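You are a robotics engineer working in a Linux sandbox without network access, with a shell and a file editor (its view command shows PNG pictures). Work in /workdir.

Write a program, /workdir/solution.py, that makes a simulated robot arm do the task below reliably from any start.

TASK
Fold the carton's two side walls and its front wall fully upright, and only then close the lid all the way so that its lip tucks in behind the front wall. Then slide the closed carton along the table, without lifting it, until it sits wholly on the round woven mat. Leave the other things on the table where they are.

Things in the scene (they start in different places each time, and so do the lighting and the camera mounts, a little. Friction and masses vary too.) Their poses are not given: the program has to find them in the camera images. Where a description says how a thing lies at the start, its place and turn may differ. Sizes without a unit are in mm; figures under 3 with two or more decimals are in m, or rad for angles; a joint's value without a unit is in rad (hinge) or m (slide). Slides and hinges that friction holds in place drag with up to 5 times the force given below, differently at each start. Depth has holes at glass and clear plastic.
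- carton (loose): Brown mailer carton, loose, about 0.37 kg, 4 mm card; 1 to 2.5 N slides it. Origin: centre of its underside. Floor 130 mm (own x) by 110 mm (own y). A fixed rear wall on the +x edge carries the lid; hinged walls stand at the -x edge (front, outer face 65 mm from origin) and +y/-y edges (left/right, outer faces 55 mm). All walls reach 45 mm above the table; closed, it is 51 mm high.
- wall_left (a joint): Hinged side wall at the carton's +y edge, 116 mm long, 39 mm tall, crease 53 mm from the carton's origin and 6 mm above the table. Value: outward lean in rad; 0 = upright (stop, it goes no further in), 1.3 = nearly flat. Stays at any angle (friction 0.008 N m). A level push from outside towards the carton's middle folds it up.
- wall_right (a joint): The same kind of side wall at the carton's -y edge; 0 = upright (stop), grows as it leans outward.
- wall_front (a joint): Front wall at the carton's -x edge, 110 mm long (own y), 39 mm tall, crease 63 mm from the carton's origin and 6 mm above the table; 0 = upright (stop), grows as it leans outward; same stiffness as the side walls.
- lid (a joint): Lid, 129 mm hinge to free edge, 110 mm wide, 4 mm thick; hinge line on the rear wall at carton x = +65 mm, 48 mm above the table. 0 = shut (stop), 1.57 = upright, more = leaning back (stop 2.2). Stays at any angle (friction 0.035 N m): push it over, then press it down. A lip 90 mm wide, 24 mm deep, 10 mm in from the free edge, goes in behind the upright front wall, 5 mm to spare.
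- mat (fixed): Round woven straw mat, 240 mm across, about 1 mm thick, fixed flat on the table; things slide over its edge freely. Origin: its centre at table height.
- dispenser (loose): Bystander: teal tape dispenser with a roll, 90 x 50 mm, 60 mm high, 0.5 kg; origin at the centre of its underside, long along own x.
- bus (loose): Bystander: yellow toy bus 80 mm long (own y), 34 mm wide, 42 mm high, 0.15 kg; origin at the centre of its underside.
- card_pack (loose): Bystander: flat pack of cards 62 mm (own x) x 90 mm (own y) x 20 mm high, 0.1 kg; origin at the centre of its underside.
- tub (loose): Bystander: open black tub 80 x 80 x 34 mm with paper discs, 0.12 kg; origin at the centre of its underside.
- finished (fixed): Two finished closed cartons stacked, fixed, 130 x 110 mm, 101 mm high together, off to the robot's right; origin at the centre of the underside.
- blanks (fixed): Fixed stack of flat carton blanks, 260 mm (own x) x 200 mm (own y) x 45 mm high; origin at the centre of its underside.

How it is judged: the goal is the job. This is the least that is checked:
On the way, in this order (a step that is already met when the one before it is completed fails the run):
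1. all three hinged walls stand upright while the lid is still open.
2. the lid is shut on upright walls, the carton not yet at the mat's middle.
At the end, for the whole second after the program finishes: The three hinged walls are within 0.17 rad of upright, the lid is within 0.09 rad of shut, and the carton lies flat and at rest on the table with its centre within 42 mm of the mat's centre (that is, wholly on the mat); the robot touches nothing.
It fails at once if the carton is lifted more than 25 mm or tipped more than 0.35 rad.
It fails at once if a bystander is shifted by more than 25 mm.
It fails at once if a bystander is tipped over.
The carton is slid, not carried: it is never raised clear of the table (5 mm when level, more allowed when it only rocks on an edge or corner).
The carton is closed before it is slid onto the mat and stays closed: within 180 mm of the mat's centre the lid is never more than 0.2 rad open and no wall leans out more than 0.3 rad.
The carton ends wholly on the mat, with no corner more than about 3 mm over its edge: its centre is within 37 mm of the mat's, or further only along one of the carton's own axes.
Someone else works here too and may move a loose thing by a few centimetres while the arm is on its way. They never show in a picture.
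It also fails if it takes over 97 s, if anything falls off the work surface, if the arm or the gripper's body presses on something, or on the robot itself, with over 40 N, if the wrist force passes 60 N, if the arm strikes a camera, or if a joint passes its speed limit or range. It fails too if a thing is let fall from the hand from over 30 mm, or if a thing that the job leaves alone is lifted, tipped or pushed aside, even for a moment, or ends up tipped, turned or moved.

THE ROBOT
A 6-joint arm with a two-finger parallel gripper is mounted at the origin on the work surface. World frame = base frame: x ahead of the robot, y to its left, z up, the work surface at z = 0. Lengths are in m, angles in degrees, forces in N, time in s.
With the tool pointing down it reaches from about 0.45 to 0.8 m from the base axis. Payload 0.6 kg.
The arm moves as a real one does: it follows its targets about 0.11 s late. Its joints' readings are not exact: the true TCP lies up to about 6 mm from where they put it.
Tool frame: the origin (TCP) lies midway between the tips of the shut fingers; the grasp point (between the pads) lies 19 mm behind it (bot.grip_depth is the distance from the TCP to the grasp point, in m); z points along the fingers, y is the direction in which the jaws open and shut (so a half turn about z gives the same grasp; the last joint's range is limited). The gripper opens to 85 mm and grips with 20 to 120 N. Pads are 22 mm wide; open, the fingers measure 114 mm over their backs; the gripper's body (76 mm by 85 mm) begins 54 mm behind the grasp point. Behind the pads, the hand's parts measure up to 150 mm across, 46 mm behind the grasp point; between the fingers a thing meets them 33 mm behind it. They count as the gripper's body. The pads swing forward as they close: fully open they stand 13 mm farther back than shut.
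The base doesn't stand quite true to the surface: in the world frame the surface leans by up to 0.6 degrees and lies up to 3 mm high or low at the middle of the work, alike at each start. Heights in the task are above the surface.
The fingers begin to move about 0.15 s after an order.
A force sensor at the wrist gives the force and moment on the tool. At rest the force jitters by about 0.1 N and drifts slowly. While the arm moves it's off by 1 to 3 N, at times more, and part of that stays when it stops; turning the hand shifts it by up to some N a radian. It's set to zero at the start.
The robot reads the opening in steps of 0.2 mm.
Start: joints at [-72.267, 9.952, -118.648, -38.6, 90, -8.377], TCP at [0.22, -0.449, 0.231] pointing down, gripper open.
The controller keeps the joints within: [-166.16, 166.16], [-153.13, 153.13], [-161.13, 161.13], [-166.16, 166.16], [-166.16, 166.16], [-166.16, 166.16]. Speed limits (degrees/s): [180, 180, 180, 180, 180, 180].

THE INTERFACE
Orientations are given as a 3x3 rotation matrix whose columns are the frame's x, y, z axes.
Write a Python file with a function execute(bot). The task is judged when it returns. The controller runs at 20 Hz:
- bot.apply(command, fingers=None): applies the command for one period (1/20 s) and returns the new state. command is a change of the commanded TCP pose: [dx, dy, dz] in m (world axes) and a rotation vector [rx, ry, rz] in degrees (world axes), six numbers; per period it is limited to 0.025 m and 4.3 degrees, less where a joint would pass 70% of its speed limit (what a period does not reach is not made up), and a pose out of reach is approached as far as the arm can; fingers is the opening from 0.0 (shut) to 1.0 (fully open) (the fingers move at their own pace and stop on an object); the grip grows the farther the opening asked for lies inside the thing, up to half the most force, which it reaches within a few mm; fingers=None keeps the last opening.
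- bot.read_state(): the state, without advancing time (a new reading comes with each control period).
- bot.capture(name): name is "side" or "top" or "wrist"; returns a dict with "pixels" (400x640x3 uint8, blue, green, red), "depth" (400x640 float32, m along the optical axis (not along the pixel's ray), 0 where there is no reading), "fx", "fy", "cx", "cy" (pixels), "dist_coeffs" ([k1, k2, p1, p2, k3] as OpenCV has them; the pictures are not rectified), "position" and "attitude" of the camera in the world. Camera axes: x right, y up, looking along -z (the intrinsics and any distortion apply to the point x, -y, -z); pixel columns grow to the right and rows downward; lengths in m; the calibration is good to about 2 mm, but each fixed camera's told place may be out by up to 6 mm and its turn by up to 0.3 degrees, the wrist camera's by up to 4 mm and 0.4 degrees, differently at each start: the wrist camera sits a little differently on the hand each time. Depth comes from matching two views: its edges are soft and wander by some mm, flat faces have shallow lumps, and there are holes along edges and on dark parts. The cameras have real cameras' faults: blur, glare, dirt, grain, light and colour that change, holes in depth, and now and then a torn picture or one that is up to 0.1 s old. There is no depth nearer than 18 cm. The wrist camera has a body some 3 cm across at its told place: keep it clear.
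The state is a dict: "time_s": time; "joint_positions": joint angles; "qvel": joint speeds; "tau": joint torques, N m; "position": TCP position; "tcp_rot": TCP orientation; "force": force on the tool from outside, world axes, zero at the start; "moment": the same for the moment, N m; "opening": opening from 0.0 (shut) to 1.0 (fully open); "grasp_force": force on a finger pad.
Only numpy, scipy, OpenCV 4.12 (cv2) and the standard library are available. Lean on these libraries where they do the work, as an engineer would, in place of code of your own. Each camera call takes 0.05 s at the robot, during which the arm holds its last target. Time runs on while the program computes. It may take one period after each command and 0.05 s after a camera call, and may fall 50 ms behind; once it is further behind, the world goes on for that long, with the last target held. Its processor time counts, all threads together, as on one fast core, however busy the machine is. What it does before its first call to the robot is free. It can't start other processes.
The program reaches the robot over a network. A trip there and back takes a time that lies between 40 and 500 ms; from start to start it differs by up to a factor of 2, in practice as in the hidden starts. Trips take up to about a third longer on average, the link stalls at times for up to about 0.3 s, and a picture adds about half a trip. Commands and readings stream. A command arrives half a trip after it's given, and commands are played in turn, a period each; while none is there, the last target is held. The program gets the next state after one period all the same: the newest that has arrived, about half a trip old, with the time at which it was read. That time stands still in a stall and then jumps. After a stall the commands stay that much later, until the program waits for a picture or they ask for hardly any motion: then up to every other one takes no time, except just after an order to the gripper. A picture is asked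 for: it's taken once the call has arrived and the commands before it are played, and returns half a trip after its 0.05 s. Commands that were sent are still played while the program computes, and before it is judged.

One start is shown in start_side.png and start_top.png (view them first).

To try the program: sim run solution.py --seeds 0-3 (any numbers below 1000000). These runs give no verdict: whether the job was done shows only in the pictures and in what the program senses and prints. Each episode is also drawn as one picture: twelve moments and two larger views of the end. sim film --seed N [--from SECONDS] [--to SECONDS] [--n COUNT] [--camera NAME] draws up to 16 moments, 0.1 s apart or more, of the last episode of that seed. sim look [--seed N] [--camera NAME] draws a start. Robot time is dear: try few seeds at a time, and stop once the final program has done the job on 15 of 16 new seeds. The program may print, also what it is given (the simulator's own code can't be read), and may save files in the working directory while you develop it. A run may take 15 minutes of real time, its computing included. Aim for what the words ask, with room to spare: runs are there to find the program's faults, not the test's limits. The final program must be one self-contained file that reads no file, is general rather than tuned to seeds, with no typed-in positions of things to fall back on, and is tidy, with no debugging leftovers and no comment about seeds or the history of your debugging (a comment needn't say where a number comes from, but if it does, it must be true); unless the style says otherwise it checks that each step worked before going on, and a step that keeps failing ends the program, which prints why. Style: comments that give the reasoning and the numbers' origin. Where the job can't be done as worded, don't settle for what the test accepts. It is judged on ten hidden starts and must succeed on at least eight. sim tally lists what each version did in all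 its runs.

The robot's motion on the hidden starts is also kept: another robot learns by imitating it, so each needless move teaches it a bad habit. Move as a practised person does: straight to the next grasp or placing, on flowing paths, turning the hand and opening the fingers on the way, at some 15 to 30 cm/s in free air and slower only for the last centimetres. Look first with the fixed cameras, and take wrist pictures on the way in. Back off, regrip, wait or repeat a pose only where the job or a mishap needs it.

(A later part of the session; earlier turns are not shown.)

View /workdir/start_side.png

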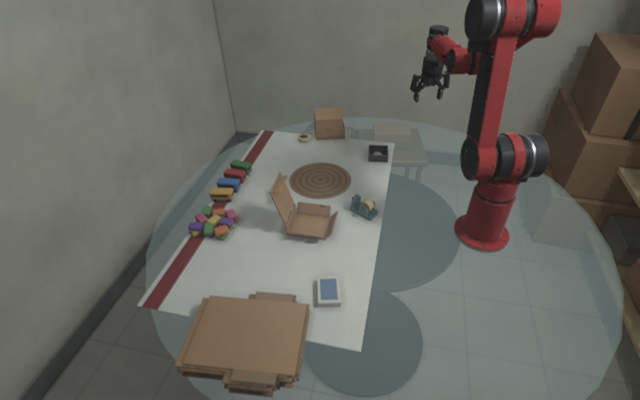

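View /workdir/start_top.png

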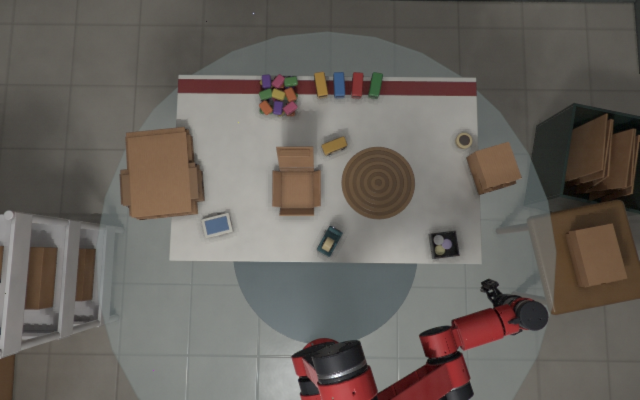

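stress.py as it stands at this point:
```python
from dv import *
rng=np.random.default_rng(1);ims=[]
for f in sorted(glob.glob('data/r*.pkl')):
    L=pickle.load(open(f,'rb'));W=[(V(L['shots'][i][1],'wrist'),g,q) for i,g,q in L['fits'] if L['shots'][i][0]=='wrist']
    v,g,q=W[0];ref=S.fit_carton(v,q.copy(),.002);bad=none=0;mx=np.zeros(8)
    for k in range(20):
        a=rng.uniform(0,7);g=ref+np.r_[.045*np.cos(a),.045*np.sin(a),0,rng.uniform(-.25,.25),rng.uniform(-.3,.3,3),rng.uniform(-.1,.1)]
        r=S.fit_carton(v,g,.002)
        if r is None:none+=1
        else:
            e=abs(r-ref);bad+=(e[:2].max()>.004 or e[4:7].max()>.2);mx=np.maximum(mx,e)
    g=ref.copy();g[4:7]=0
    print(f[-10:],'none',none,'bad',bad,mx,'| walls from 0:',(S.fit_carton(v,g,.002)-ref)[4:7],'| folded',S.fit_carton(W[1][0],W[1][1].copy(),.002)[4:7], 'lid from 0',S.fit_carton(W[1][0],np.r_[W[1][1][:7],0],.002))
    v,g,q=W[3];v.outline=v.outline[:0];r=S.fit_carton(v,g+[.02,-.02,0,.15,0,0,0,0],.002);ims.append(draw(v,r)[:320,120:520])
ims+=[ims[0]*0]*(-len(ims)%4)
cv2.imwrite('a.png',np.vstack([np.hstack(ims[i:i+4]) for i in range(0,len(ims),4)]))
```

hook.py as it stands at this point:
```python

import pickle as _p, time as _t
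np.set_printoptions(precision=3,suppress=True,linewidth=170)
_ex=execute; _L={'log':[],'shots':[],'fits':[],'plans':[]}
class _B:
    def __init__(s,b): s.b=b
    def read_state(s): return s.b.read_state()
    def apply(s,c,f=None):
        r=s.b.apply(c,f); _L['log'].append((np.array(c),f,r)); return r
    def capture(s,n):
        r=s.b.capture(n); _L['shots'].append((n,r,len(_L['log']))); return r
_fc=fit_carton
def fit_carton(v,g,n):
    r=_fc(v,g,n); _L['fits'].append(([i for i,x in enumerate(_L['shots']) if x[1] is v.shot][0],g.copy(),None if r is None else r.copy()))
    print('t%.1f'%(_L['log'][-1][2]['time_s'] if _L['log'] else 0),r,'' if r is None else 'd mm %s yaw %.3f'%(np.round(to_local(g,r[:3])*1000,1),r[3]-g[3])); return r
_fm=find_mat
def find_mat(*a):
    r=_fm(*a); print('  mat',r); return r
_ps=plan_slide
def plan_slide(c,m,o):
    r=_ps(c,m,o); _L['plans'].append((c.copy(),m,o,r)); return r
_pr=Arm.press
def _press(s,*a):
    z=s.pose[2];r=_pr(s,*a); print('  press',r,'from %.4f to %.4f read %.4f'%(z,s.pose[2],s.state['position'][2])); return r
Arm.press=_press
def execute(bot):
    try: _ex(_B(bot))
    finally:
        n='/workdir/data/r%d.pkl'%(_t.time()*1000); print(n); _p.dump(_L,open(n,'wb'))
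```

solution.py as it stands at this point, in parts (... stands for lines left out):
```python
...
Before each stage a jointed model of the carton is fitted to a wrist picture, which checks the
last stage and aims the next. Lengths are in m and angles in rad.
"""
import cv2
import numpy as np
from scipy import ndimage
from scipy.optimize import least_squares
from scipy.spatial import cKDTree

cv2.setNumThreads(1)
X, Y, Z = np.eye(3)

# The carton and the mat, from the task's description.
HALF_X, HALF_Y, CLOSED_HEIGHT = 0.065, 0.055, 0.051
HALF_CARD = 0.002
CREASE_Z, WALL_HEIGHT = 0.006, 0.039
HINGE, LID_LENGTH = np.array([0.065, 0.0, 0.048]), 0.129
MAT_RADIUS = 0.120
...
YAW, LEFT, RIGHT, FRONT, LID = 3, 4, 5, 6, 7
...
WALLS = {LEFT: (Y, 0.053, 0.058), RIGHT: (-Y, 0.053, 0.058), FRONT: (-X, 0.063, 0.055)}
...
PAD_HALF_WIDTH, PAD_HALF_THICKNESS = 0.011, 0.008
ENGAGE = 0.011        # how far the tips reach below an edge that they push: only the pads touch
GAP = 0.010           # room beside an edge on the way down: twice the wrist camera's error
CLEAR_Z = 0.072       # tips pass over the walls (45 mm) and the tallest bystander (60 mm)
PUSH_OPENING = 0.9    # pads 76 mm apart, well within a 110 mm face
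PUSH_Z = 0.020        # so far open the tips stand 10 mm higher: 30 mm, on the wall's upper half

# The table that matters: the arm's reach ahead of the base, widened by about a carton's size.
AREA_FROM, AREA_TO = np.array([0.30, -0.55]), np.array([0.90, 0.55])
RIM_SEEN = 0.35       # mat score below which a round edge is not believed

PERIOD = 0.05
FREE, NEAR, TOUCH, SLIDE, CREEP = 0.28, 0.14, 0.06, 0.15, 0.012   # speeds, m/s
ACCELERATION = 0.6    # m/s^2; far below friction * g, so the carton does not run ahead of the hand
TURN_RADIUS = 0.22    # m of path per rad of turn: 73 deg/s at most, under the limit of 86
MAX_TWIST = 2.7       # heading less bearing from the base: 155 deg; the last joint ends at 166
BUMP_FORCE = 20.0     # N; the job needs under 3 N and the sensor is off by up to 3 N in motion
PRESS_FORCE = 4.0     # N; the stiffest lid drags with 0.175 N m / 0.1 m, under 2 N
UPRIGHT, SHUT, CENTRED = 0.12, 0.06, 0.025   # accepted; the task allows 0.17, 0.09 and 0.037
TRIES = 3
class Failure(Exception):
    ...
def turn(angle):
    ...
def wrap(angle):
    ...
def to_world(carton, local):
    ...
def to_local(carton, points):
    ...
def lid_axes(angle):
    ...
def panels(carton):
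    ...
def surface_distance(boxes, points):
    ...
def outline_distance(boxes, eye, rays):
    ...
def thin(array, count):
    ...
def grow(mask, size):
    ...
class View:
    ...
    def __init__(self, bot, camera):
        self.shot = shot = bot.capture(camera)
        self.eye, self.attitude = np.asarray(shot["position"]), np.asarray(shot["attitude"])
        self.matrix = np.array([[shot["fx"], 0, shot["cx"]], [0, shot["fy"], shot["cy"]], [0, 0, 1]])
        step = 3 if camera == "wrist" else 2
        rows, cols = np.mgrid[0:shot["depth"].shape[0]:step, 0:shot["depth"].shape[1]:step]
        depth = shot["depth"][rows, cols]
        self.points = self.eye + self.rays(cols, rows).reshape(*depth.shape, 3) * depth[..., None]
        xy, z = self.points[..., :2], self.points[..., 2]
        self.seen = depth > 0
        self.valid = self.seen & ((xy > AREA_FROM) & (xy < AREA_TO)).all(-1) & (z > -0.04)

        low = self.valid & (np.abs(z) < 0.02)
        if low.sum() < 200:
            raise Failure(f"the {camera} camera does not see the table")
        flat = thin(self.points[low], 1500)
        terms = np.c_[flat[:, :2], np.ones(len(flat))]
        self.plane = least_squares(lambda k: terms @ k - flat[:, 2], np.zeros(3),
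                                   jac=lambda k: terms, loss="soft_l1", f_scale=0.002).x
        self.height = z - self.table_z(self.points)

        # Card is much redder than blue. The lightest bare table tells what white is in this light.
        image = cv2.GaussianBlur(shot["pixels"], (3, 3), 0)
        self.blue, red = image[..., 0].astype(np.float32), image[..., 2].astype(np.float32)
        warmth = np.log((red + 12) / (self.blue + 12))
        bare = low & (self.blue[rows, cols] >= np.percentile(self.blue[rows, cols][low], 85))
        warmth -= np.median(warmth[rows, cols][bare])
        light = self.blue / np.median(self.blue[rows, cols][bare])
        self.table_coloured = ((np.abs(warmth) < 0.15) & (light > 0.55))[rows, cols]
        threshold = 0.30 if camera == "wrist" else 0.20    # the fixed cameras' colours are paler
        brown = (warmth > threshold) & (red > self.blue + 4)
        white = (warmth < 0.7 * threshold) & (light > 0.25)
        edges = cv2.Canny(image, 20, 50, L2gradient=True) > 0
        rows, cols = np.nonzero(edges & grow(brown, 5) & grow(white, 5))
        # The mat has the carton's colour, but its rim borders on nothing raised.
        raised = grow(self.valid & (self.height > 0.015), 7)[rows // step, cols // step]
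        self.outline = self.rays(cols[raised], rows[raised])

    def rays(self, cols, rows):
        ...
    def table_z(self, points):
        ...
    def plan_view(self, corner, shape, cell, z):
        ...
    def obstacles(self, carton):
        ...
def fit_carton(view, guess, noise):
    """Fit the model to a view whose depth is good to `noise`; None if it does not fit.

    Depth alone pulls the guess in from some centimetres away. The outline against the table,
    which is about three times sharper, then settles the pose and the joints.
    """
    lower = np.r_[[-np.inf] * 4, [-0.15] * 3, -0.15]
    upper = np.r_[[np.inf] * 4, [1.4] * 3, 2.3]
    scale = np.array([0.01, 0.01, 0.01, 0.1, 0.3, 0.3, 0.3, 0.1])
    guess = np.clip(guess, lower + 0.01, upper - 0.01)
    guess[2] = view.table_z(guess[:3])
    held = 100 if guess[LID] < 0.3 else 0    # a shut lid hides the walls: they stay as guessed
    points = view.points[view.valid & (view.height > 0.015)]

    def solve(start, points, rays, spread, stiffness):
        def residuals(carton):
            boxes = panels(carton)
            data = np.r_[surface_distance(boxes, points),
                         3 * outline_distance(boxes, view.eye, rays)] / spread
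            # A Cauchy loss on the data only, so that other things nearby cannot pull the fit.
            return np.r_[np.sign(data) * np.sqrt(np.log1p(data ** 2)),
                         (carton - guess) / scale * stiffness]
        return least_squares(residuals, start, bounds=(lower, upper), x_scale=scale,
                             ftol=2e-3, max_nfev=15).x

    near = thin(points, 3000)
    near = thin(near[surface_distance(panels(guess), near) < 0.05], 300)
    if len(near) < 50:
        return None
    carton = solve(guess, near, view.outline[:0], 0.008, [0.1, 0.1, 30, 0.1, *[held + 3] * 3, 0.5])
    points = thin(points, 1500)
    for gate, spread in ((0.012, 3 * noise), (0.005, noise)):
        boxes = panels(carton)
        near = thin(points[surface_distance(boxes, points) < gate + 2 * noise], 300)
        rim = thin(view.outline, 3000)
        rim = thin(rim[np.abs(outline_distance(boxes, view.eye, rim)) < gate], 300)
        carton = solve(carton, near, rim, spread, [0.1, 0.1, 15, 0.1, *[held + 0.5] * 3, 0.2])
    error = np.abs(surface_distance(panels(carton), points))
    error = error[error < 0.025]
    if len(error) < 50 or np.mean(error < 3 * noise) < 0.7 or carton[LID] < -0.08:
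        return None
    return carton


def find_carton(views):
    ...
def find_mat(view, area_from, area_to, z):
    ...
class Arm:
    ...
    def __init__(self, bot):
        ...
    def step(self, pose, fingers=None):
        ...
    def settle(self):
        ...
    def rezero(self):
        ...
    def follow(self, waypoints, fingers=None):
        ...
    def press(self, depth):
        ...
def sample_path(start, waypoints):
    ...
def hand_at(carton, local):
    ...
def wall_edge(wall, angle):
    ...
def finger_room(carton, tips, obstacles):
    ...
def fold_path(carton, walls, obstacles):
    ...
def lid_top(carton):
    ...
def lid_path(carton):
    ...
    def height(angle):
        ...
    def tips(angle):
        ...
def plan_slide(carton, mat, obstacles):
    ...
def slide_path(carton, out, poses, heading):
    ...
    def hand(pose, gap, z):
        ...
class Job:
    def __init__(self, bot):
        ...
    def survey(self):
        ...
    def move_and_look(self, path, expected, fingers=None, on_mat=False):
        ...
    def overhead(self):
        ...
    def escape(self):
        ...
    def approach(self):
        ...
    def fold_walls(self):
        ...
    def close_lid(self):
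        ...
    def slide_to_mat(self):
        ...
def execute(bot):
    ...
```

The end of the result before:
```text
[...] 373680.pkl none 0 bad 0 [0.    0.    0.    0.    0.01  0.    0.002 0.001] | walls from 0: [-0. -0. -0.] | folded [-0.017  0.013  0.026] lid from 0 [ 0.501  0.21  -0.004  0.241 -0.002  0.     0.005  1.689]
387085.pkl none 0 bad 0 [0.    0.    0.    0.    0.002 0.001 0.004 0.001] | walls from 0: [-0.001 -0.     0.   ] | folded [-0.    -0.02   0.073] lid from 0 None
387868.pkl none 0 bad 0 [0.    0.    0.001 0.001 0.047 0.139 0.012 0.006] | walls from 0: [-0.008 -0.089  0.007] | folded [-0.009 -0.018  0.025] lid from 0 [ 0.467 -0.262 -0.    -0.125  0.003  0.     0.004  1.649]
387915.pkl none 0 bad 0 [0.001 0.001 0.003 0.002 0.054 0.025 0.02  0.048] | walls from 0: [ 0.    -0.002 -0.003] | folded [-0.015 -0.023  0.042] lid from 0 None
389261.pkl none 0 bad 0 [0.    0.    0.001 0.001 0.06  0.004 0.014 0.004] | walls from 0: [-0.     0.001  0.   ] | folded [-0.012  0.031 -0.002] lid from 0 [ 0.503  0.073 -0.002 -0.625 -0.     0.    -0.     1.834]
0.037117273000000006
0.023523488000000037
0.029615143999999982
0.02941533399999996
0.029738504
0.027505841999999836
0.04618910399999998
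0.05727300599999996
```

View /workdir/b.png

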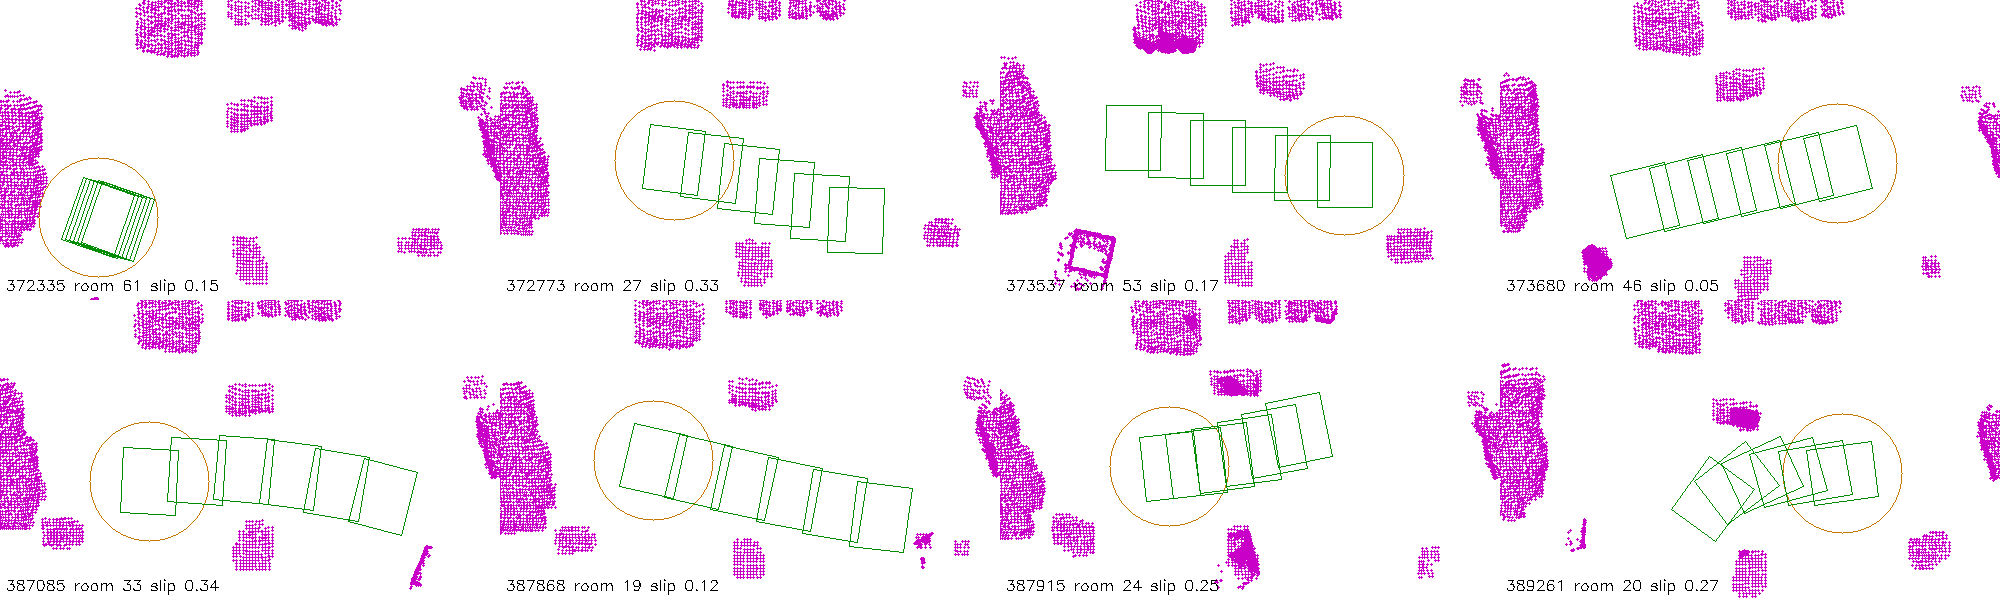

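```bash
cd /workdir; python3 - <<'E'
s=open('solution.py').read()
def rep(a,b):
    global s
    assert s.count(a)==1,a
    s=s.replace(a,b)
rep("RIM_SEEN = 0.35       # mat score below which a round edge is not believed","RIM_SEEN = 0.58       # measured: the mat scores 0.64 to 0.92 in find_mat, other things under 0.5")
rep('''        white = (warmth < 0.7''','''        self.brown = brown[rows, cols]
        white = (warmth < 0.7''')
rep('''    points = view.points[view.valid & (view.height > 0.015)]
''','''    raised = view.valid & (view.height > 0.015)
    raised[raised] = surface_distance(panels(guess), view.points[raised]) < 0.06
    # Colour tells the carton from its neighbours, unless glare has washed most of it out.
    card = raised & view.brown
    points = view.points[card if card.sum() > 0.5 * raised.sum() else raised]
    if len(points) < 50:
        return None
    points = thin(points, 1500)
''')
rep('''    near = thin(points, 3000)
    near = thin(near[surface_distance(panels(guess), near) < 0.05], 300)
    if len(near) < 50:
        return None
    carton = solve(guess, near, view.outline[:0], 0.008, [0.1, 0.1, 30, 0.1, *[held + 3] * 3, 0.5])
    points = thin(points, 1500)
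''','''    # The stiffnesses tie each value to the guess; the height, taken from the table, most firmly.
    carton = solve(guess, points[:300], view.outline[:0], 0.008,
                   [0.1, 0.1, 30, 0.1, *[held + 3] * 3, 0.5])
''')
rep("from scipy.spatial import cKDTree\n","")
rep("    start, last = max(carton[LID], 0.15), 0.005\n","") if "start, last =" in s else None
open('solution.py','w').write(s)
s=open('hook.py').read()
rep("    try: _ex(_B(bot))\n","    try:\n        _ex(_B(bot)); _L['end']={n:bot.capture(n) for n in('top','side')}\n");open('hook.py','w').write(s)
E
export OMP_NUM_THREADS=1; python3 stress.py | cut -c1-170; cat solution.py; awk 'length>105' solution.py
```

```text
941289.pkl none 0 bad 0 [0.    0.    0.    0.    0.002 0.002 0.002 0.004] | walls from 0: [-0. -0. -0.] | folded [-0.009  0.029  0.021] lid from 0 [ 0.543 -0.268 -0.001  
941316.pkl none 0 bad 0 [0.001 0.001 0.    0.004 0.052 0.042 0.013 0.044] | walls from 0: [-0.005  0.002 -0.001] | folded [-0.025  0.043  0.031] lid from 0 None
084203.pkl none 0 bad 0 [0.    0.    0.    0.    0.016 0.001 0.001 0.001] | walls from 0: [-0.006  0.005 -0.001] | folded [-0.012 -0.017  0.021] lid from 0 None
084313.pkl none 0 bad 0 [0.    0.    0.    0.    0.013 0.001 0.004 0.003] | walls from 0: [-0. -0. -0.] | folded [-0.009  0.018  0.027] lid from 0 None
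084760.pkl none 0 bad 0 [0.    0.    0.001 0.001 0.025 0.004 0.003 0.004] | walls from 0: [-0.008 -0.004  0.001] | folded [-0.001  0.05   0.03 ] lid from 0 None
084922.pkl none 1 bad 3 [0.    0.    0.001 0.001 0.375 0.01  0.012 0.079] | walls from 0: [-0.375  0.007  0.001] | folded [-0.006  0.019  0.035] lid from 0 [ 0.576 -0.212
102103.pkl none 0 bad 0 [0.    0.    0.    0.001 0.013 0.003 0.004 0.002] | walls from 0: [-0.004 -0.    -0.001] | folded [-0.003  0.012  0.022] lid from 0 None
102611.pkl none 0 bad 0 [0.    0.    0.    0.002 0.014 0.007 0.013 0.086] | walls from 0: [ 0.004 -0.001 -0.002] | folded [-0.008  0.036  0.026] lid from 0 [ 0.651  0.125
372335.pkl none 0 bad 0 [0.    0.    0.    0.001 0.018 0.002 0.004 0.003] | walls from 0: [-0. -0. -0.] | folded [-0.018  0.028  0.029] lid from 0 None
372773.pkl none 0 bad 0 [0.    0.    0.    0.    0.004 0.004 0.006 0.012] | walls from 0: [-0.002  0.003  0.006] | folded [-0.012  0.039  0.037] lid from 0 [ 0.46  -0.213
373537.pkl none 0 bad 0 [0.    0.    0.    0.    0.02  0.003 0.001 0.002] | walls from 0: [-0.005  0.    -0.   ] | folded [-0.012  0.011  0.021] lid from 0 None
373680.pkl none 0 bad 0 [0.    0.    0.    0.    0.011 0.001 0.004 0.003] | walls from 0: [-0.002  0.    -0.   ] | folded [-0.016  0.018  0.027] lid from 0 None
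387085.pkl none 0 bad 0 [0.    0.    0.001 0.    0.104 0.002 0.008 0.008] | walls from 0: [-0.    -0.    -0.001] | folded [ 0.003 -0.028  0.077] lid from 0 [ 0.507 -0.266
387868.pkl none 0 bad 0 [0.    0.    0.001 0.    0.048 0.018 0.006 0.003] | walls from 0: [-0. -0. -0.] | folded [-0.009 -0.044  0.028] lid from 0 None
387915.pkl none 0 bad 0 [0.001 0.001 0.002 0.001 0.042 0.021 0.017 0.062] | walls from 0: [0.003 0.    0.002] | folded [-0.013 -0.009  0.043] lid from 0 None
389261.pkl none 0 bad 0 [0.    0.    0.002 0.002 0.077 0.006 0.013 0.003] | walls from 0: [-0.055  0.006  0.009] | folded [-0.014  0.031  0.02 ] lid from 0 [ 0.503  0.073
"""Fold a mailer carton's walls, shut its lid and slide it onto the round mat.

The hand points down throughout, its jaws along the carton's own x and its camera towards the
carton's -y, where it stays clear of the open lid. The shut fingers fold the walls and the lid;
the open fingers push the carton at two points, so that it follows the hand's line and turn.
Before each stage a jointed model of the carton is fitted to a wrist picture, which checks the
last stage and aims the next. Lengths are in m and angles in rad.
"""
import cv2
import numpy as np
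from scipy import ndimage
from scipy.optimize import least_squares

cv2.setNumThreads(1)
X, Y, Z = np.eye(3)

# The carton and the mat, from the task's description.
HALF_X, HALF_Y, CLOSED_HEIGHT = 0.065, 0.055, 0.051
HALF_CARD = 0.002
CREASE_Z, WALL_HEIGHT = 0.006, 0.039
HINGE, LID_LENGTH = np.array([0.065, 0.0, 0.048]), 0.129
MAT_RADIUS = 0.120
# A carton's state is the vector [x, y, z, yaw, left wall, right wall, front wall, lid].
YAW, LEFT, RIGHT, FRONT, LID = 3, 4, 5, 6, 7
# Each wall's outward direction, its crease's distance from the origin and its half length.
WALLS = {LEFT: (Y, 0.053, 0.058), RIGHT: (-Y, 0.053, 0.058), FRONT: (-X, 0.063, 0.055)}

# The hand. The pads are 22 mm wide; in wrist pictures the shut pair is 16 mm thick, and the
# thicker part of the fingers begins about 17 mm above the tips.
PAD_HALF_WIDTH, PAD_HALF_THICKNESS = 0.011, 0.008
ENGAGE = 0.011        # how far the tips reach below an edge that they push: only the pads touch
GAP = 0.010           # room beside an edge on the way down: twice the wrist camera's error
CLEAR_Z = 0.072       # tips pass over the walls (45 mm) and the tallest bystander (60 mm)
PUSH_OPENING = 0.9    # pads 76 mm apart, well within a 110 mm face
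PUSH_Z = 0.020        # so far open the tips stand 10 mm higher: 30 mm, on the wall's upper half

# The table that matters: the arm's reach ahead of the base, widened by about a carton's size.
AREA_FROM, AREA_TO = np.array([0.30, -0.55]), np.array([0.90, 0.55])
RIM_SEEN = 0.58       # measured: the mat scores 0.64 to 0.92 in find_mat, other things under 0.5

PERIOD = 0.05
FREE, NEAR, TOUCH, SLIDE, CREEP = 0.28, 0.14, 0.06, 0.15, 0.012   # speeds, m/s
ACCELERATION = 0.6    # m/s^2; far below friction * g, so the carton does not run ahead of the hand
TURN_RADIUS = 0.22    # m of path per rad of turn: 73 deg/s at most, under the limit of 86
MAX_TWIST = 2.7       # heading less bearing from the base: 155 deg; the last joint ends at 166
BUMP_FORCE = 20.0     # N; the job needs under 3 N and the sensor is off by up to 3 N in motion
PRESS_FORCE = 4.0     # N; the stiffest lid drags with 0.175 N m / 0.1 m, under 2 N

UPRIGHT, SHUT, CENTRED = 0.12, 0.06, 0.025   # accepted; the task allows 0.17, 0.09 and 0.037
TRIES = 3


class Failure(Exception):
    """A step kept failing; the message says which."""


def turn(angle):
    c, s = np.cos(angle), np.sin(angle)
    return np.array([[c, -s, 0], [s, c, 0], [0, 0, 1]])


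def wrap(angle):
    return (angle + np.pi) % (2 * np.pi) - np.pi


def to_world(carton, local):
    return np.asarray(local) @ turn(carton[YAW]).T + carton[:3]


def to_local(carton, points):
    return (points - carton[:3]) @ turn(carton[YAW])


# ---------------------------------------------------------------- the carton's model

def lid_axes(angle):
    """Directions from the hinge to the free edge, and out of the lid's outer face."""
    return -X * np.cos(angle) + Z * np.sin(angle), X * np.sin(angle) + Z * np.cos(angle)


def panels(carton):
    """Floor, rear wall, hinged walls, lid and lip as boxes: centres, axes (rows), half sizes."""
    boxes = [(Z * HALF_CARD, (X, Y, Z), (HALF_X, HALF_Y)),
             (np.array([0.063, 0, 0.0245]), (Y, Z, X), (HALF_Y, 0.0205))]
    for wall, (out, crease, half_length) in WALLS.items():
        c, s = np.cos(carton[wall]), np.sin(carton[wall])
        up = out * s + Z * c
        boxes.append((out * crease + Z * CREASE_Z + up * WALL_HEIGHT / 2,
                      (out[[1, 0, 2]], up, out * c - Z * s), (half_length, WALL_HEIGHT / 2)))
    along, outer = lid_axes(carton[LID])
    boxes.append((HINGE + along * LID_LENGTH / 2, (Y, along, outer), (HALF_Y, LID_LENGTH / 2)))
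    boxes.append((HINGE + along * 0.119 - outer * 0.014, (Y, outer, along), (0.045, 0.012)))
    centres, axes, halves = zip(*boxes)
    return (to_world(carton, centres), np.array(axes) @ turn(carton[YAW]).T,
            np.array([(*half, HALF_CARD) for half in halves]))


def surface_distance(boxes, points):
    """Signed distance from each point to the nearest panel."""
    centres, axes, halves = boxes
    beyond = np.abs(axes @ points.T - axes @ centres[:, :, None]) - halves[:, :, None]
    outside = np.sqrt((np.maximum(beyond, 0) ** 2).sum(1))
    return (outside + np.minimum(beyond.max(1), 0)).min(0)


def outline_distance(boxes, eye, rays):
    """By how much each ray misses the carton (negative: cuts into it), by separating axes."""
    centres, axes, halves = boxes
    o, d, h = axes @ (eye - centres)[:, :, None], axes @ rays.T, halves[:, :, None]
    o2, d2, h2 = (a[:, [1, 2, 0]] for a in (o, d, h))
    miss = np.abs(d * o2 - d2 * o) - h * np.abs(d2) - h2 * np.abs(d)
    return (miss / np.sqrt(d * d + d2 * d2 + 1e-12)).max(1).min(0)


# ---------------------------------------------------------------- seeing

def thin(array, count):
    return array[np.random.default_rng(0).permutation(len(array))[:count]]


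def grow(mask, size):
    return cv2.dilate(mask.astype(np.uint8), np.ones((size, size), np.uint8)) > 0


class View:
    """One picture as world points, with the table's plane and the outlines of brown things."""

    def __init__(self, bot, camera):
        self.shot = shot = bot.capture(camera)
        self.eye, self.attitude = np.asarray(shot["position"]), np.asarray(shot["attitude"])
        self.matrix = np.array([[shot["fx"], 0, shot["cx"]], [0, shot["fy"], shot["cy"]], [0, 0, 1]])
        step = 3 if camera == "wrist" else 2
        rows, cols = np.mgrid[0:shot["depth"].shape[0]:step, 0:shot["depth"].shape[1]:step]
        depth = shot["depth"][rows, cols]
        self.points = self.eye + self.rays(cols, rows).reshape(*depth.shape, 3) * depth[..., None]
        xy, z = self.points[..., :2], self.points[..., 2]
        self.seen = depth > 0
        self.valid = self.seen & ((xy > AREA_FROM) & (xy < AREA_TO)).all(-1) & (z > -0.04)

        low = self.valid & (np.abs(z) < 0.02)
        if low.sum() < 200:
            raise Failure(f"the {camera} camera does not see the table")
        flat = thin(self.points[low], 1500)
        terms = np.c_[flat[:, :2], np.ones(len(flat))]
        self.plane = least_squares(lambda k: terms @ k - flat[:, 2], np.zeros(3),
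                                   jac=lambda k: terms, loss="soft_l1", f_scale=0.002).x
        self.height = z - self.table_z(self.points)

        # Card is much redder than blue. The lightest bare table tells what white is in this light.
        image = cv2.GaussianBlur(shot["pixels"], (3, 3), 0)
        self.blue, red = image[..., 0].astype(np.float32), image[..., 2].astype(np.float32)
        warmth = np.log((red + 12) / (self.blue + 12))
        bare = low & (self.blue[rows, cols] >= np.percentile(self.blue[rows, cols][low], 85))
        warmth -= np.median(warmth[rows, cols][bare])
        light = self.blue / np.median(self.blue[rows, cols][bare])
        self.table_coloured = ((np.abs(warmth) < 0.15) & (light > 0.55))[rows, cols]
        threshold = 0.30 if camera == "wrist" else 0.20    # the fixed cameras' colours are paler
        brown = (warmth > threshold) & (red > self.blue + 4)
        self.brown = brown[rows, cols]
        white = (warmth < 0.7 * threshold) & (light > 0.25)
        edges = cv2.Canny(image, 20, 50, L2gradient=True) > 0
        rows, cols = np.nonzero(edges & grow(brown, 5) & grow(white, 5))
        # The mat has the carton's colour, but its rim borders on nothing raised.
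        raised = grow(self.valid & (self.height > 0.015), 7)[rows // step, cols // step]
        self.outline = self.rays(cols[raised], rows[raised])

    def rays(self, cols, rows):
        """World directions of pixels, of unit length along the optical axis."""
        if not np.size(cols):
            return np.zeros((0, 3))
        pixels = np.stack([cols, rows], -1).reshape(-1, 1, 2).astype(np.float32)
        u, v = cv2.undistortPoints(pixels, self.matrix, np.asarray(self.shot["dist_coeffs"]))[:, 0].T
        return np.c_[u, -v, -np.ones(len(u))] @ self.attitude.T

    def table_z(self, points):
        return points[..., :2] @ self.plane[:2] + self.plane[2]

    def plan_view(self, corner, shape, cell, z):
        """The blue channel on a level plane at height z; rows run along x, columns along y."""
        grid = np.c_[Y * cell, X * cell, np.r_[corner, z] - self.eye]
        to_camera = np.diag([1, -1, -1]) @ self.attitude.T @ grid
        maps = cv2.initUndistortRectifyMap(self.matrix, np.asarray(self.shot["dist_coeffs"]),
                                           np.linalg.inv(to_camera), np.eye(3), shape[::-1], cv2.CV_32FC1)
        return cv2.remap(self.blue, *maps, cv2.INTER_LINEAR, borderMode=cv2.BORDER_REPLICATE)

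    def obstacles(self, carton):
        """Points (x, y, height) of everything that stands on the table except the carton."""
        # The top camera's depth has lumps of 5 mm rms, which can make bare table look raised.
        raised = self.valid & (self.height > np.where(self.table_coloured, 0.018, 0.012))
        # Depth edges are soft: pixels around the arm and the carton hang in mid-air, so they are
        # left out, and so are specks. The rest is widened by a pixel, as its edges sag too.
        own = self.seen & (self.height > 0.125)
        own[raised] |= surface_distance(panels(carton), self.points[raised]) < 0.010
        raised = ndimage.binary_opening(raised & ~grow(own, 7), np.ones((3, 3)))
        tops = ndimage.maximum_filter(np.where(raised, self.height, 0), 3)
        return np.dstack([self.points[..., :2], tops])[self.valid & (tops > 0)]


def fit_carton(view, guess, noise):
    """Fit the model to a view whose depth is good to `noise`; None if it does not fit.

    Depth alone pulls the guess in from some centimetres away. The outline against the table,
    which is about three times sharper, then settles the pose and the joints.
    """
    lower = np.r_[[-np.inf] * 4, [-0.15] * 3, -0.15]
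    upper = np.r_[[np.inf] * 4, [1.4] * 3, 2.3]
    scale = np.array([0.01, 0.01, 0.01, 0.1, 0.3, 0.3, 0.3, 0.1])
    guess = np.clip(guess, lower + 0.01, upper - 0.01)
    guess[2] = view.table_z(guess[:3])
    held = 100 if guess[LID] < 0.3 else 0    # a shut lid hides the walls: they stay as guessed
    raised = view.valid & (view.height > 0.015)
    raised[raised] = surface_distance(panels(guess), view.points[raised]) < 0.06
    # Colour tells the carton from its neighbours, unless glare has washed most of it out.
    card = raised & view.brown
    points = view.points[card if card.sum() > 0.5 * raised.sum() else raised]
    if len(points) < 50:
        return None
    points = thin(points, 1500)

    def solve(start, points, rays, spread, stiffness):
        def residuals(carton):
            boxes = panels(carton)
            data = np.r_[surface_distance(boxes, points),
                         3 * outline_distance(boxes, view.eye, rays)] / spread
            # A Cauchy loss on the data only, so that other things nearby cannot pull the fit.
            return np.r_[np.sign(data) * np.sqrt(np.log1p(data ** 2)),
                         (carton - guess) / scale * stiffness]
        return least_squares(residuals, start, bounds=(lower, upper), x_scale=scale,
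                             ftol=2e-3, max_nfev=15).x

    # The stiffnesses tie each value to the guess; the height, taken from the table, most firmly.
    carton = solve(guess, points[:300], view.outline[:0], 0.008,
                   [0.1, 0.1, 30, 0.1, *[held + 3] * 3, 0.5])
    for gate, spread in ((0.012, 3 * noise), (0.005, noise)):
        boxes = panels(carton)
        near = thin(points[surface_distance(boxes, points) < gate + 2 * noise], 300)
        rim = thin(view.outline, 3000)
        rim = thin(rim[np.abs(outline_distance(boxes, view.eye, rim)) < gate], 300)
        carton = solve(carton, near, rim, spread, [0.1, 0.1, 15, 0.1, *[held + 0.5] * 3, 0.2])
< truncated lines 256-414 >
...ors in height
    # The hand flares along the jaws, to 150 mm across at 65 mm above the tips.
    half = np.c_[np.interp(above, [0.017, 0.065], [0.015, 0.075]),
                 np.interp(above, [0.017, 0.073], [0.014, 0.038])]
    room = np.linalg.norm(np.maximum(np.abs(offset[:, :2]) - half, 0), axis=1)
    return room[above > 0].min(initial=1.0)


def fold_path(carton, walls, obstacles):
    """Waypoints that fold the given walls one after the other, and where that leaves the carton.

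    The fingers follow the arc of each wall's top edge, where the lever is longest, and sink a
    little over the last 0.2 rad, so that their friction holds the carton down against a stiff
    crease. They go on past upright: the wall is then on its stop despite the camera's error, and
    the carton yields by sliding. That also fixes where the opposite wall is.
    """
    carton, path, located = carton.copy(), [], False
    for wall in walls:
        out = WALLS[wall][0]
        half = PAD_HALF_THICKNESS if wall == FRONT else PAD_HALF_WIDTH
        overshoot = 0.004 if located and wall != FRONT else 0.006
        located |= wall != FRONT
        lean = max(carton[wall], 0.25)
        reach, height = wall_edge(wall, lean)
        low = max(height - ENGAGE, 0.008)
        entry = out * (reach + half + GAP)
        # Side walls are pushed ahead of their middle, which keeps the hand 15 mm from the lid.
        places = ([Y * d for d in (0, 0.015, -0.015, 0.03, -0.03)] if wall == FRONT
                  else [X * d for d in (-0.015, -0.025, -0.035)])
        place = max(places, key=lambda p: min(finger_room(carton, p + entry + Z * low, obstacles), 0.012))

        path.append((hand_at(carton, place + entry + Z * CLEAR_Z), FREE, 0.025))
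        path.append((hand_at(carton, place + entry + Z * low), NEAR, 0.008))
        for angle in np.linspace(lean, 0.2, 3):
            reach, height = wall_edge(wall, angle)
            tips = place + out * (reach + half) + Z * max(height - ENGAGE, low)
            path.append((hand_at(carton, tips), TOUCH, 0.01))
        carton[:3] = to_world(carton, -out * overshoot)
        carton[wall] = 0.0
        face = place + out * (wall_edge(wall, 0.0)[0] + half)
        path.append((hand_at(carton, face + Z * (tips[2] - 0.002)), TOUCH, 0.0))
        # After the last wall the hand rises until its knuckles are above the lid's lip.
        rise = 0.115 if wall == walls[-1] else CLEAR_Z
        path.append((hand_at(carton, face + out * 0.010 + Z * rise), NEAR, 0.025))
    return path, carton


def lid_top(carton):
    return HINGE[2] + LID_LENGTH * np.sin(min(carton[LID], np.pi / 2))


def lid_path(carton):
    """Waypoints that take the shut fingers behind the lid and bring it down to its stop.

    The stiffest lid needs 1.4 N at its edge, which can slide the carton. So the fingers keep
    slipping towards the hinge, and their friction presses the carton onto the table. Only on a
    lid over 0.35 rad past upright, where that drag would pull it further open, they ride the edge.
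    """
    start, upright = max(carton[LID], 0.15), np.pi / 2
    knee = np.clip(start, upright, upright + 0.35)

    def height(angle):
        return LID_LENGTH * np.sin(max(angle, knee)) - ENGAGE - 0.012 * max(knee - angle, 0)

    def tips(angle):
        along, outer = lid_axes(angle)
        if angle > upright:    # leaning back, the lid meets the fingers with its free edge
            contact = X * along[0] * LID_LENGTH + Z * height(angle)
        else:
            contact = along * np.interp(angle, [0, upright], [0.095, height(upright)])
        return HINGE + contact + outer * HALF_CARD + X * PAD_HALF_THICKNESS

    if start > 1.0:
        entry = tips(start) + X * (GAP + 0.004)
        path = [(hand_at(carton, [entry[0], 0, lid_top(carton) + 0.022]), FREE, 0.018),
                (hand_at(carton, entry), NEAR, 0.008)]
    else:
        path = [(hand_at(carton, tips(start + 0.25)), FREE, 0.02)]
    for angle in np.linspace(start, 0.005, int(start / 0.12) + 2):
        speed = TOUCH if angle > start - 0.1 or angle < 0.1 else NEAR
        path.append((hand_at(carton, tips(angle)), speed, 0.01))
    return path


def plan_slide(carton, mat, obstacles):
    """The face to push (its outward direction) and the carton's poses [x, y, yaw] on the way.

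    Among gently bowed and turning paths this takes the plainest that keeps the carton both clear
    of other things and seated on the two fingers. Level positions are complex numbers here.
    """
    cell = 0.004
    free = np.ones(((AREA_TO - AREA_FROM) / cell + 1).astype(int), bool)
    free[tuple(((obstacles[:, :2] - AREA_FROM) / cell).astype(int).T)] = False
    room_map = ndimage.distance_transform_edt(free) * cell

    travel = complex(*(mat - carton[:2]))
    t, bows = np.linspace(0, 1, 21), np.linspace(-0.8, 0.8, 9)
    early, late, swing = (grid.reshape(-1, 1) for grid in
                          np.meshgrid(bows, bows, np.linspace(-0.8, 0.8, 17)))
    aside = t * (1 - t) * (early * (1 - t) + late * t)
    centres = complex(*carton[:2]) + travel * (t + 1j * aside)
    yaws = carton[YAW] + swing * (1 - (1 - t) ** 2)
    moves = np.diff(centres)
    detour = np.abs(aside).max(1) * abs(travel) + 0.02 * (np.abs(swing) + np.abs(early - late))[:, 0]
    side = np.linspace(-1, 1, 6)
    outline = np.r_[HALF_X * side + 1j * HALF_Y, HALF_X * side - 1j * HALF_Y,
                    HALF_X + 1j * HALF_Y * side, -HALF_X + 1j * HALF_Y * side]

    plans = []
    for out in (X, -X, Y, -Y):
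        inward = -complex(*out[:2])
        if abs(np.angle(travel / (inward * np.exp(1j * carton[YAW])))) > 1.0:
            continue
        # The table's drag acts about 80 mm ahead of the fingers, and resists turning with a radius
        # of about 60 mm. Its line must stay well inside the pads' outer edges, 46 mm to each side.
        slip = np.angle(moves / (inward * np.exp(1j * yaws[:, :-1])))
        lever = 0.080 * np.tan(np.clip(slip, -1.2, 1.2)) + 0.060 ** 2 * np.diff(yaws) / np.abs(moves)
        unseated = (np.maximum(np.abs(lever) - 0.028, 0).max(1)
                    + 0.1 * np.maximum(np.abs(slip) - 0.35, 0).max(1))

        # The fingers add 25 mm behind the pushed face; 40 mm of room covers the cameras' errors.
        with_fingers = outline - 0.025 * inward * ((outline / inward).real < -0.054)
        swept = centres[..., None] + with_fingers * np.exp(1j * yaws)[..., None]
        cells = [(swept.real - AREA_FROM[0]) / cell, (swept.imag - AREA_FROM[1]) / cell]
        room = ndimage.map_coordinates(room_map, cells, order=0, mode="nearest").min(2)
        crowded = np.maximum(0.040 - room, 0)

        # Pushing the front or the rear takes a quarter turn of the hand, which counts as a detour.
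        cost = (detour + 0.02 * abs(out[0]) + 6 * unseated
                + 3 * crowded[:, 2:].max(1) + 3 * crowded.mean(1))
        best = cost.argmin()
        plans.append((cost[best], out, np.c_[centres[best].real, centres[best].imag, yaws[best]]))
    return min(plans, key=lambda plan: plan[0])[1:]


def slide_path(carton, out, poses, heading):
    """Waypoints that put the open fingers behind a face, push the carton through `poses` and
    rise to where the camera looks down on it; and where that leaves the carton."""
    # Either side of the fingers can push: take the one that turns the hand least and keeps the
    # last joint in range all the way.
    normal = carton[YAW] + np.arctan2(out[1], out[0])
    bearings, turned = np.arctan2(poses[:, 1], poses[:, 0]), poses[:, 2] - carton[YAW]
    options = [bearings[0] + wrap(normal + flip - bearings[0]) for flip in (0, np.pi)]
    heading = min(options, key=lambda h: abs(h - heading)
                  + 10 * (np.abs(h + turned - bearings).max() > MAX_TWIST - 0.1))
    face = out * (np.abs(out) @ [HALF_X, HALF_Y, 0] + PAD_HALF_WIDTH)

    def hand(pose, gap, z):
        place = to_world(np.r_[pose[:2], carton[2], pose[2]], face + out * gap + Z * z)
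        return np.r_[place, heading + pose[2] - carton[YAW]]

    moved = carton.copy()
    moved[[0, 1, YAW]] = poses[-1]
    last = heading + turned[-1]
    path = [(hand(poses[0], GAP + 0.004, CLEAR_Z + 0.01), FREE, 0.03),
            (hand(poses[0], GAP + 0.002, PUSH_Z), NEAR, 0.008),
            (hand(poses[0], 0, PUSH_Z), TOUCH, 0.005)]
    path += [(hand(pose, 0, PUSH_Z), SLIDE, 0.02) for pose in poses[1:-1]]
    path += [(hand(poses[-1], 0, PUSH_Z), SLIDE, 0.0),
             # Back off before rising, or the pads would drag the lid's edge up.
             (hand(poses[-1], 0.012, PUSH_Z + 0.004), NEAR, 0.008),
             (hand(poses[-1], 0.012, CLEAR_Z + 0.01), FREE, 0.025),
             (np.r_[moved[:3] + turn(last) @ [-0.02, 0, 0.16], last], FREE, 0.0)]
    return path, moved


# ---------------------------------------------------------------- the job

class Job:
    def __init__(self, bot):
        self.bot, self.arm = bot, Arm(bot)
        self.carton = self.mat = self.obstacles = None

    def survey(self):
        """Find the carton, the mat and the other things with the fixed cameras."""
        for _ in range(TRIES):
            views = [View(self.bot, "top"), View(self.bot, "side")]
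            self.carton = find_carton(views)
            # The top camera comes first: seen from the side, an error in height shifts the mat.
            mats = (find_mat(view, AREA_FROM, AREA_TO, 0.0) for view in views)
            self.mat = next((centre for centre, score in mats if score > RIM_SEEN), None)
            if self.carton is not None and self.mat is not None:
                self.obstacles = views[0].obstacles(self.carton)
                self.carton[2] = 0.0
                return
        raise Failure(f"the fixed cameras do not find the {'mat' if self.mat is None else 'carton'}")

    def move_and_look(self, path, expected, fingers=None, on_mat=False):
        """Follow a path that should leave the carton as `expected` and ends at a viewpoint; from
        there, see how the carton really is. Returns the view."""
        if not self.arm.follow(path, fingers):
            self.escape()
        self.arm.settle()
        for _ in range(TRIES):
            view = View(self.bot, "wrist")
            self.arm.rezero()
            if on_mat:    # brown on brown, the carton shows no outline
                view.outline = view.outline[:0]
            for done in (1, 0.75, 0.5, 0.25, 0):    # the move may have worked only in part
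                carton = fit_carton(view, self.carton + done * (expected - self.carton), 0.002)
                if carton is not None:
                    self.carton = carton
                    self.obstacles = np.vstack([self.obstacles, thin(view.obstacles(carton), 1000)])
                    return view
        raise Failure("the wrist camera does not find the carton")

    def overhead(self):
        """The viewpoint above the carton from which the hand can go on over the lid."""
        return hand_at(self.carton, [-0.02, 0.015, max(lid_top(self.carton) + 0.022, 0.16)])

    def escape(self):
        """After a bump, rise straight up and go to where the whole carton can be seen."""
        goal = self.overhead()
        above = np.r_[self.arm.pose[:2], max(goal[2], self.arm.pose[2] + 0.01), self.arm.pose[3]]
        if not self.arm.follow([(above, NEAR, 0.02), (goal, NEAR, 0.0)]):
            raise Failure("the hand is blocked")

    def approach(self):
        """Come in from the front, clear of the lid even if the carton has been moved meanwhile,
        and look as late and as low as the depth's 18 cm minimum allows."""
        path = [(hand_at(self.carton, [-0.085, -0.03, 0.20]), FREE, 0.10),
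                (hand_at(self.carton, [-0.05, 0.025, 0.125]), FREE, 0.0)]
        self.move_and_look(path, self.carton, fingers=0.0)

    def fold_walls(self):
        # The wall that faces the mat goes first, so the open carton yields away from the mat.
        mat_is_left = to_local(self.carton, np.r_[self.mat, 0])[1] > 0
        walls = order = [LEFT, FRONT, RIGHT] if mat_is_left else [RIGHT, FRONT, LEFT]
        for _ in range(TRIES):
            path, folded = fold_path(self.carton, walls, self.obstacles)
            self.move_and_look(path + [(self.overhead(), FREE, 0.0)], folded)
            walls = [wall for wall in order if self.carton[wall] > UPRIGHT]
            if not walls:
                return
        raise Failure(f"the walls do not stay upright: {np.round(self.carton[LEFT:LID], 2)} rad")

    def close_lid(self):
        for _ in range(TRIES):
            if self.arm.follow(lid_path(self.carton), fingers=0.0):
                self.arm.press(0.008)
                path = [(self.arm.pose + [0, 0, 0.03, 0], FREE, 0.02),
                        (hand_at(self.carton, [0, 0.015, 0.13]), FREE, 0.0)]
                self.move_and_look(path, np.r_[self.carton[:LID], 0.0], fingers=PUSH_OPENING)
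            else:
                self.escape()
                self.move_and_look([(self.overhead(), NEAR, 0.0)], self.carton)
            if self.carton[LID] < SHUT:
                return
        raise Failure(f"the lid stays {self.carton[LID]:.2f} rad open")

    def slide_to_mat(self):
        """Returns how far the carton ends from the mat's centre."""
        # Something may have been moved into the way since the first look.
        self.obstacles = np.vstack([self.obstacles, View(self.bot, "top").obstacles(self.carton)])
        for _ in range(TRIES):
            out, poses = plan_slide(self.carton, self.mat, self.obstacles)
            path, moved = slide_path(self.carton, out, poses, self.arm.pose[3])
            view = self.move_and_look(path, moved, fingers=PUSH_OPENING, on_mat=True)
            if self.carton[LID] > SHUT:
                raise Failure(f"the lid came open by {self.carton[LID]:.2f} rad on the way to the mat")
            # Seen in one picture, the carton and the mat share the camera's error.
            centre, score = find_mat(view, self.mat - 0.16, self.mat + 0.16, self.carton[2])
            if score > RIM_SEEN:
                self.mat = centre
            miss = np.linalg.norm(self.carton[:2] - self.mat)
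            if miss < CENTRED:
                if score <= RIM_SEEN:
                    raise Failure("the carton has been slid, but no mat shows around it")
                return miss
        raise Failure(f"the carton stays {miss * 1000:.0f} mm from the mat's centre")


def execute(bot):
    job = Job(bot)
    try:
        job.survey()
        job.approach()
        job.fold_walls()
        job.close_lid()
        miss = job.slide_to_mat()
        print(f"done: the closed carton is {miss * 1000:.0f} mm from the mat's centre")
    except Failure as failure:
        print(f"stopped: {failure}")
                                           np.linalg.inv(to_camera), np.eye(3), shape[::-1], cv2.CV_32FC1)
        place = max(places, key=lambda p: min(finger_room(carton, p + entry + Z * low, obstacles), 0.012))
```

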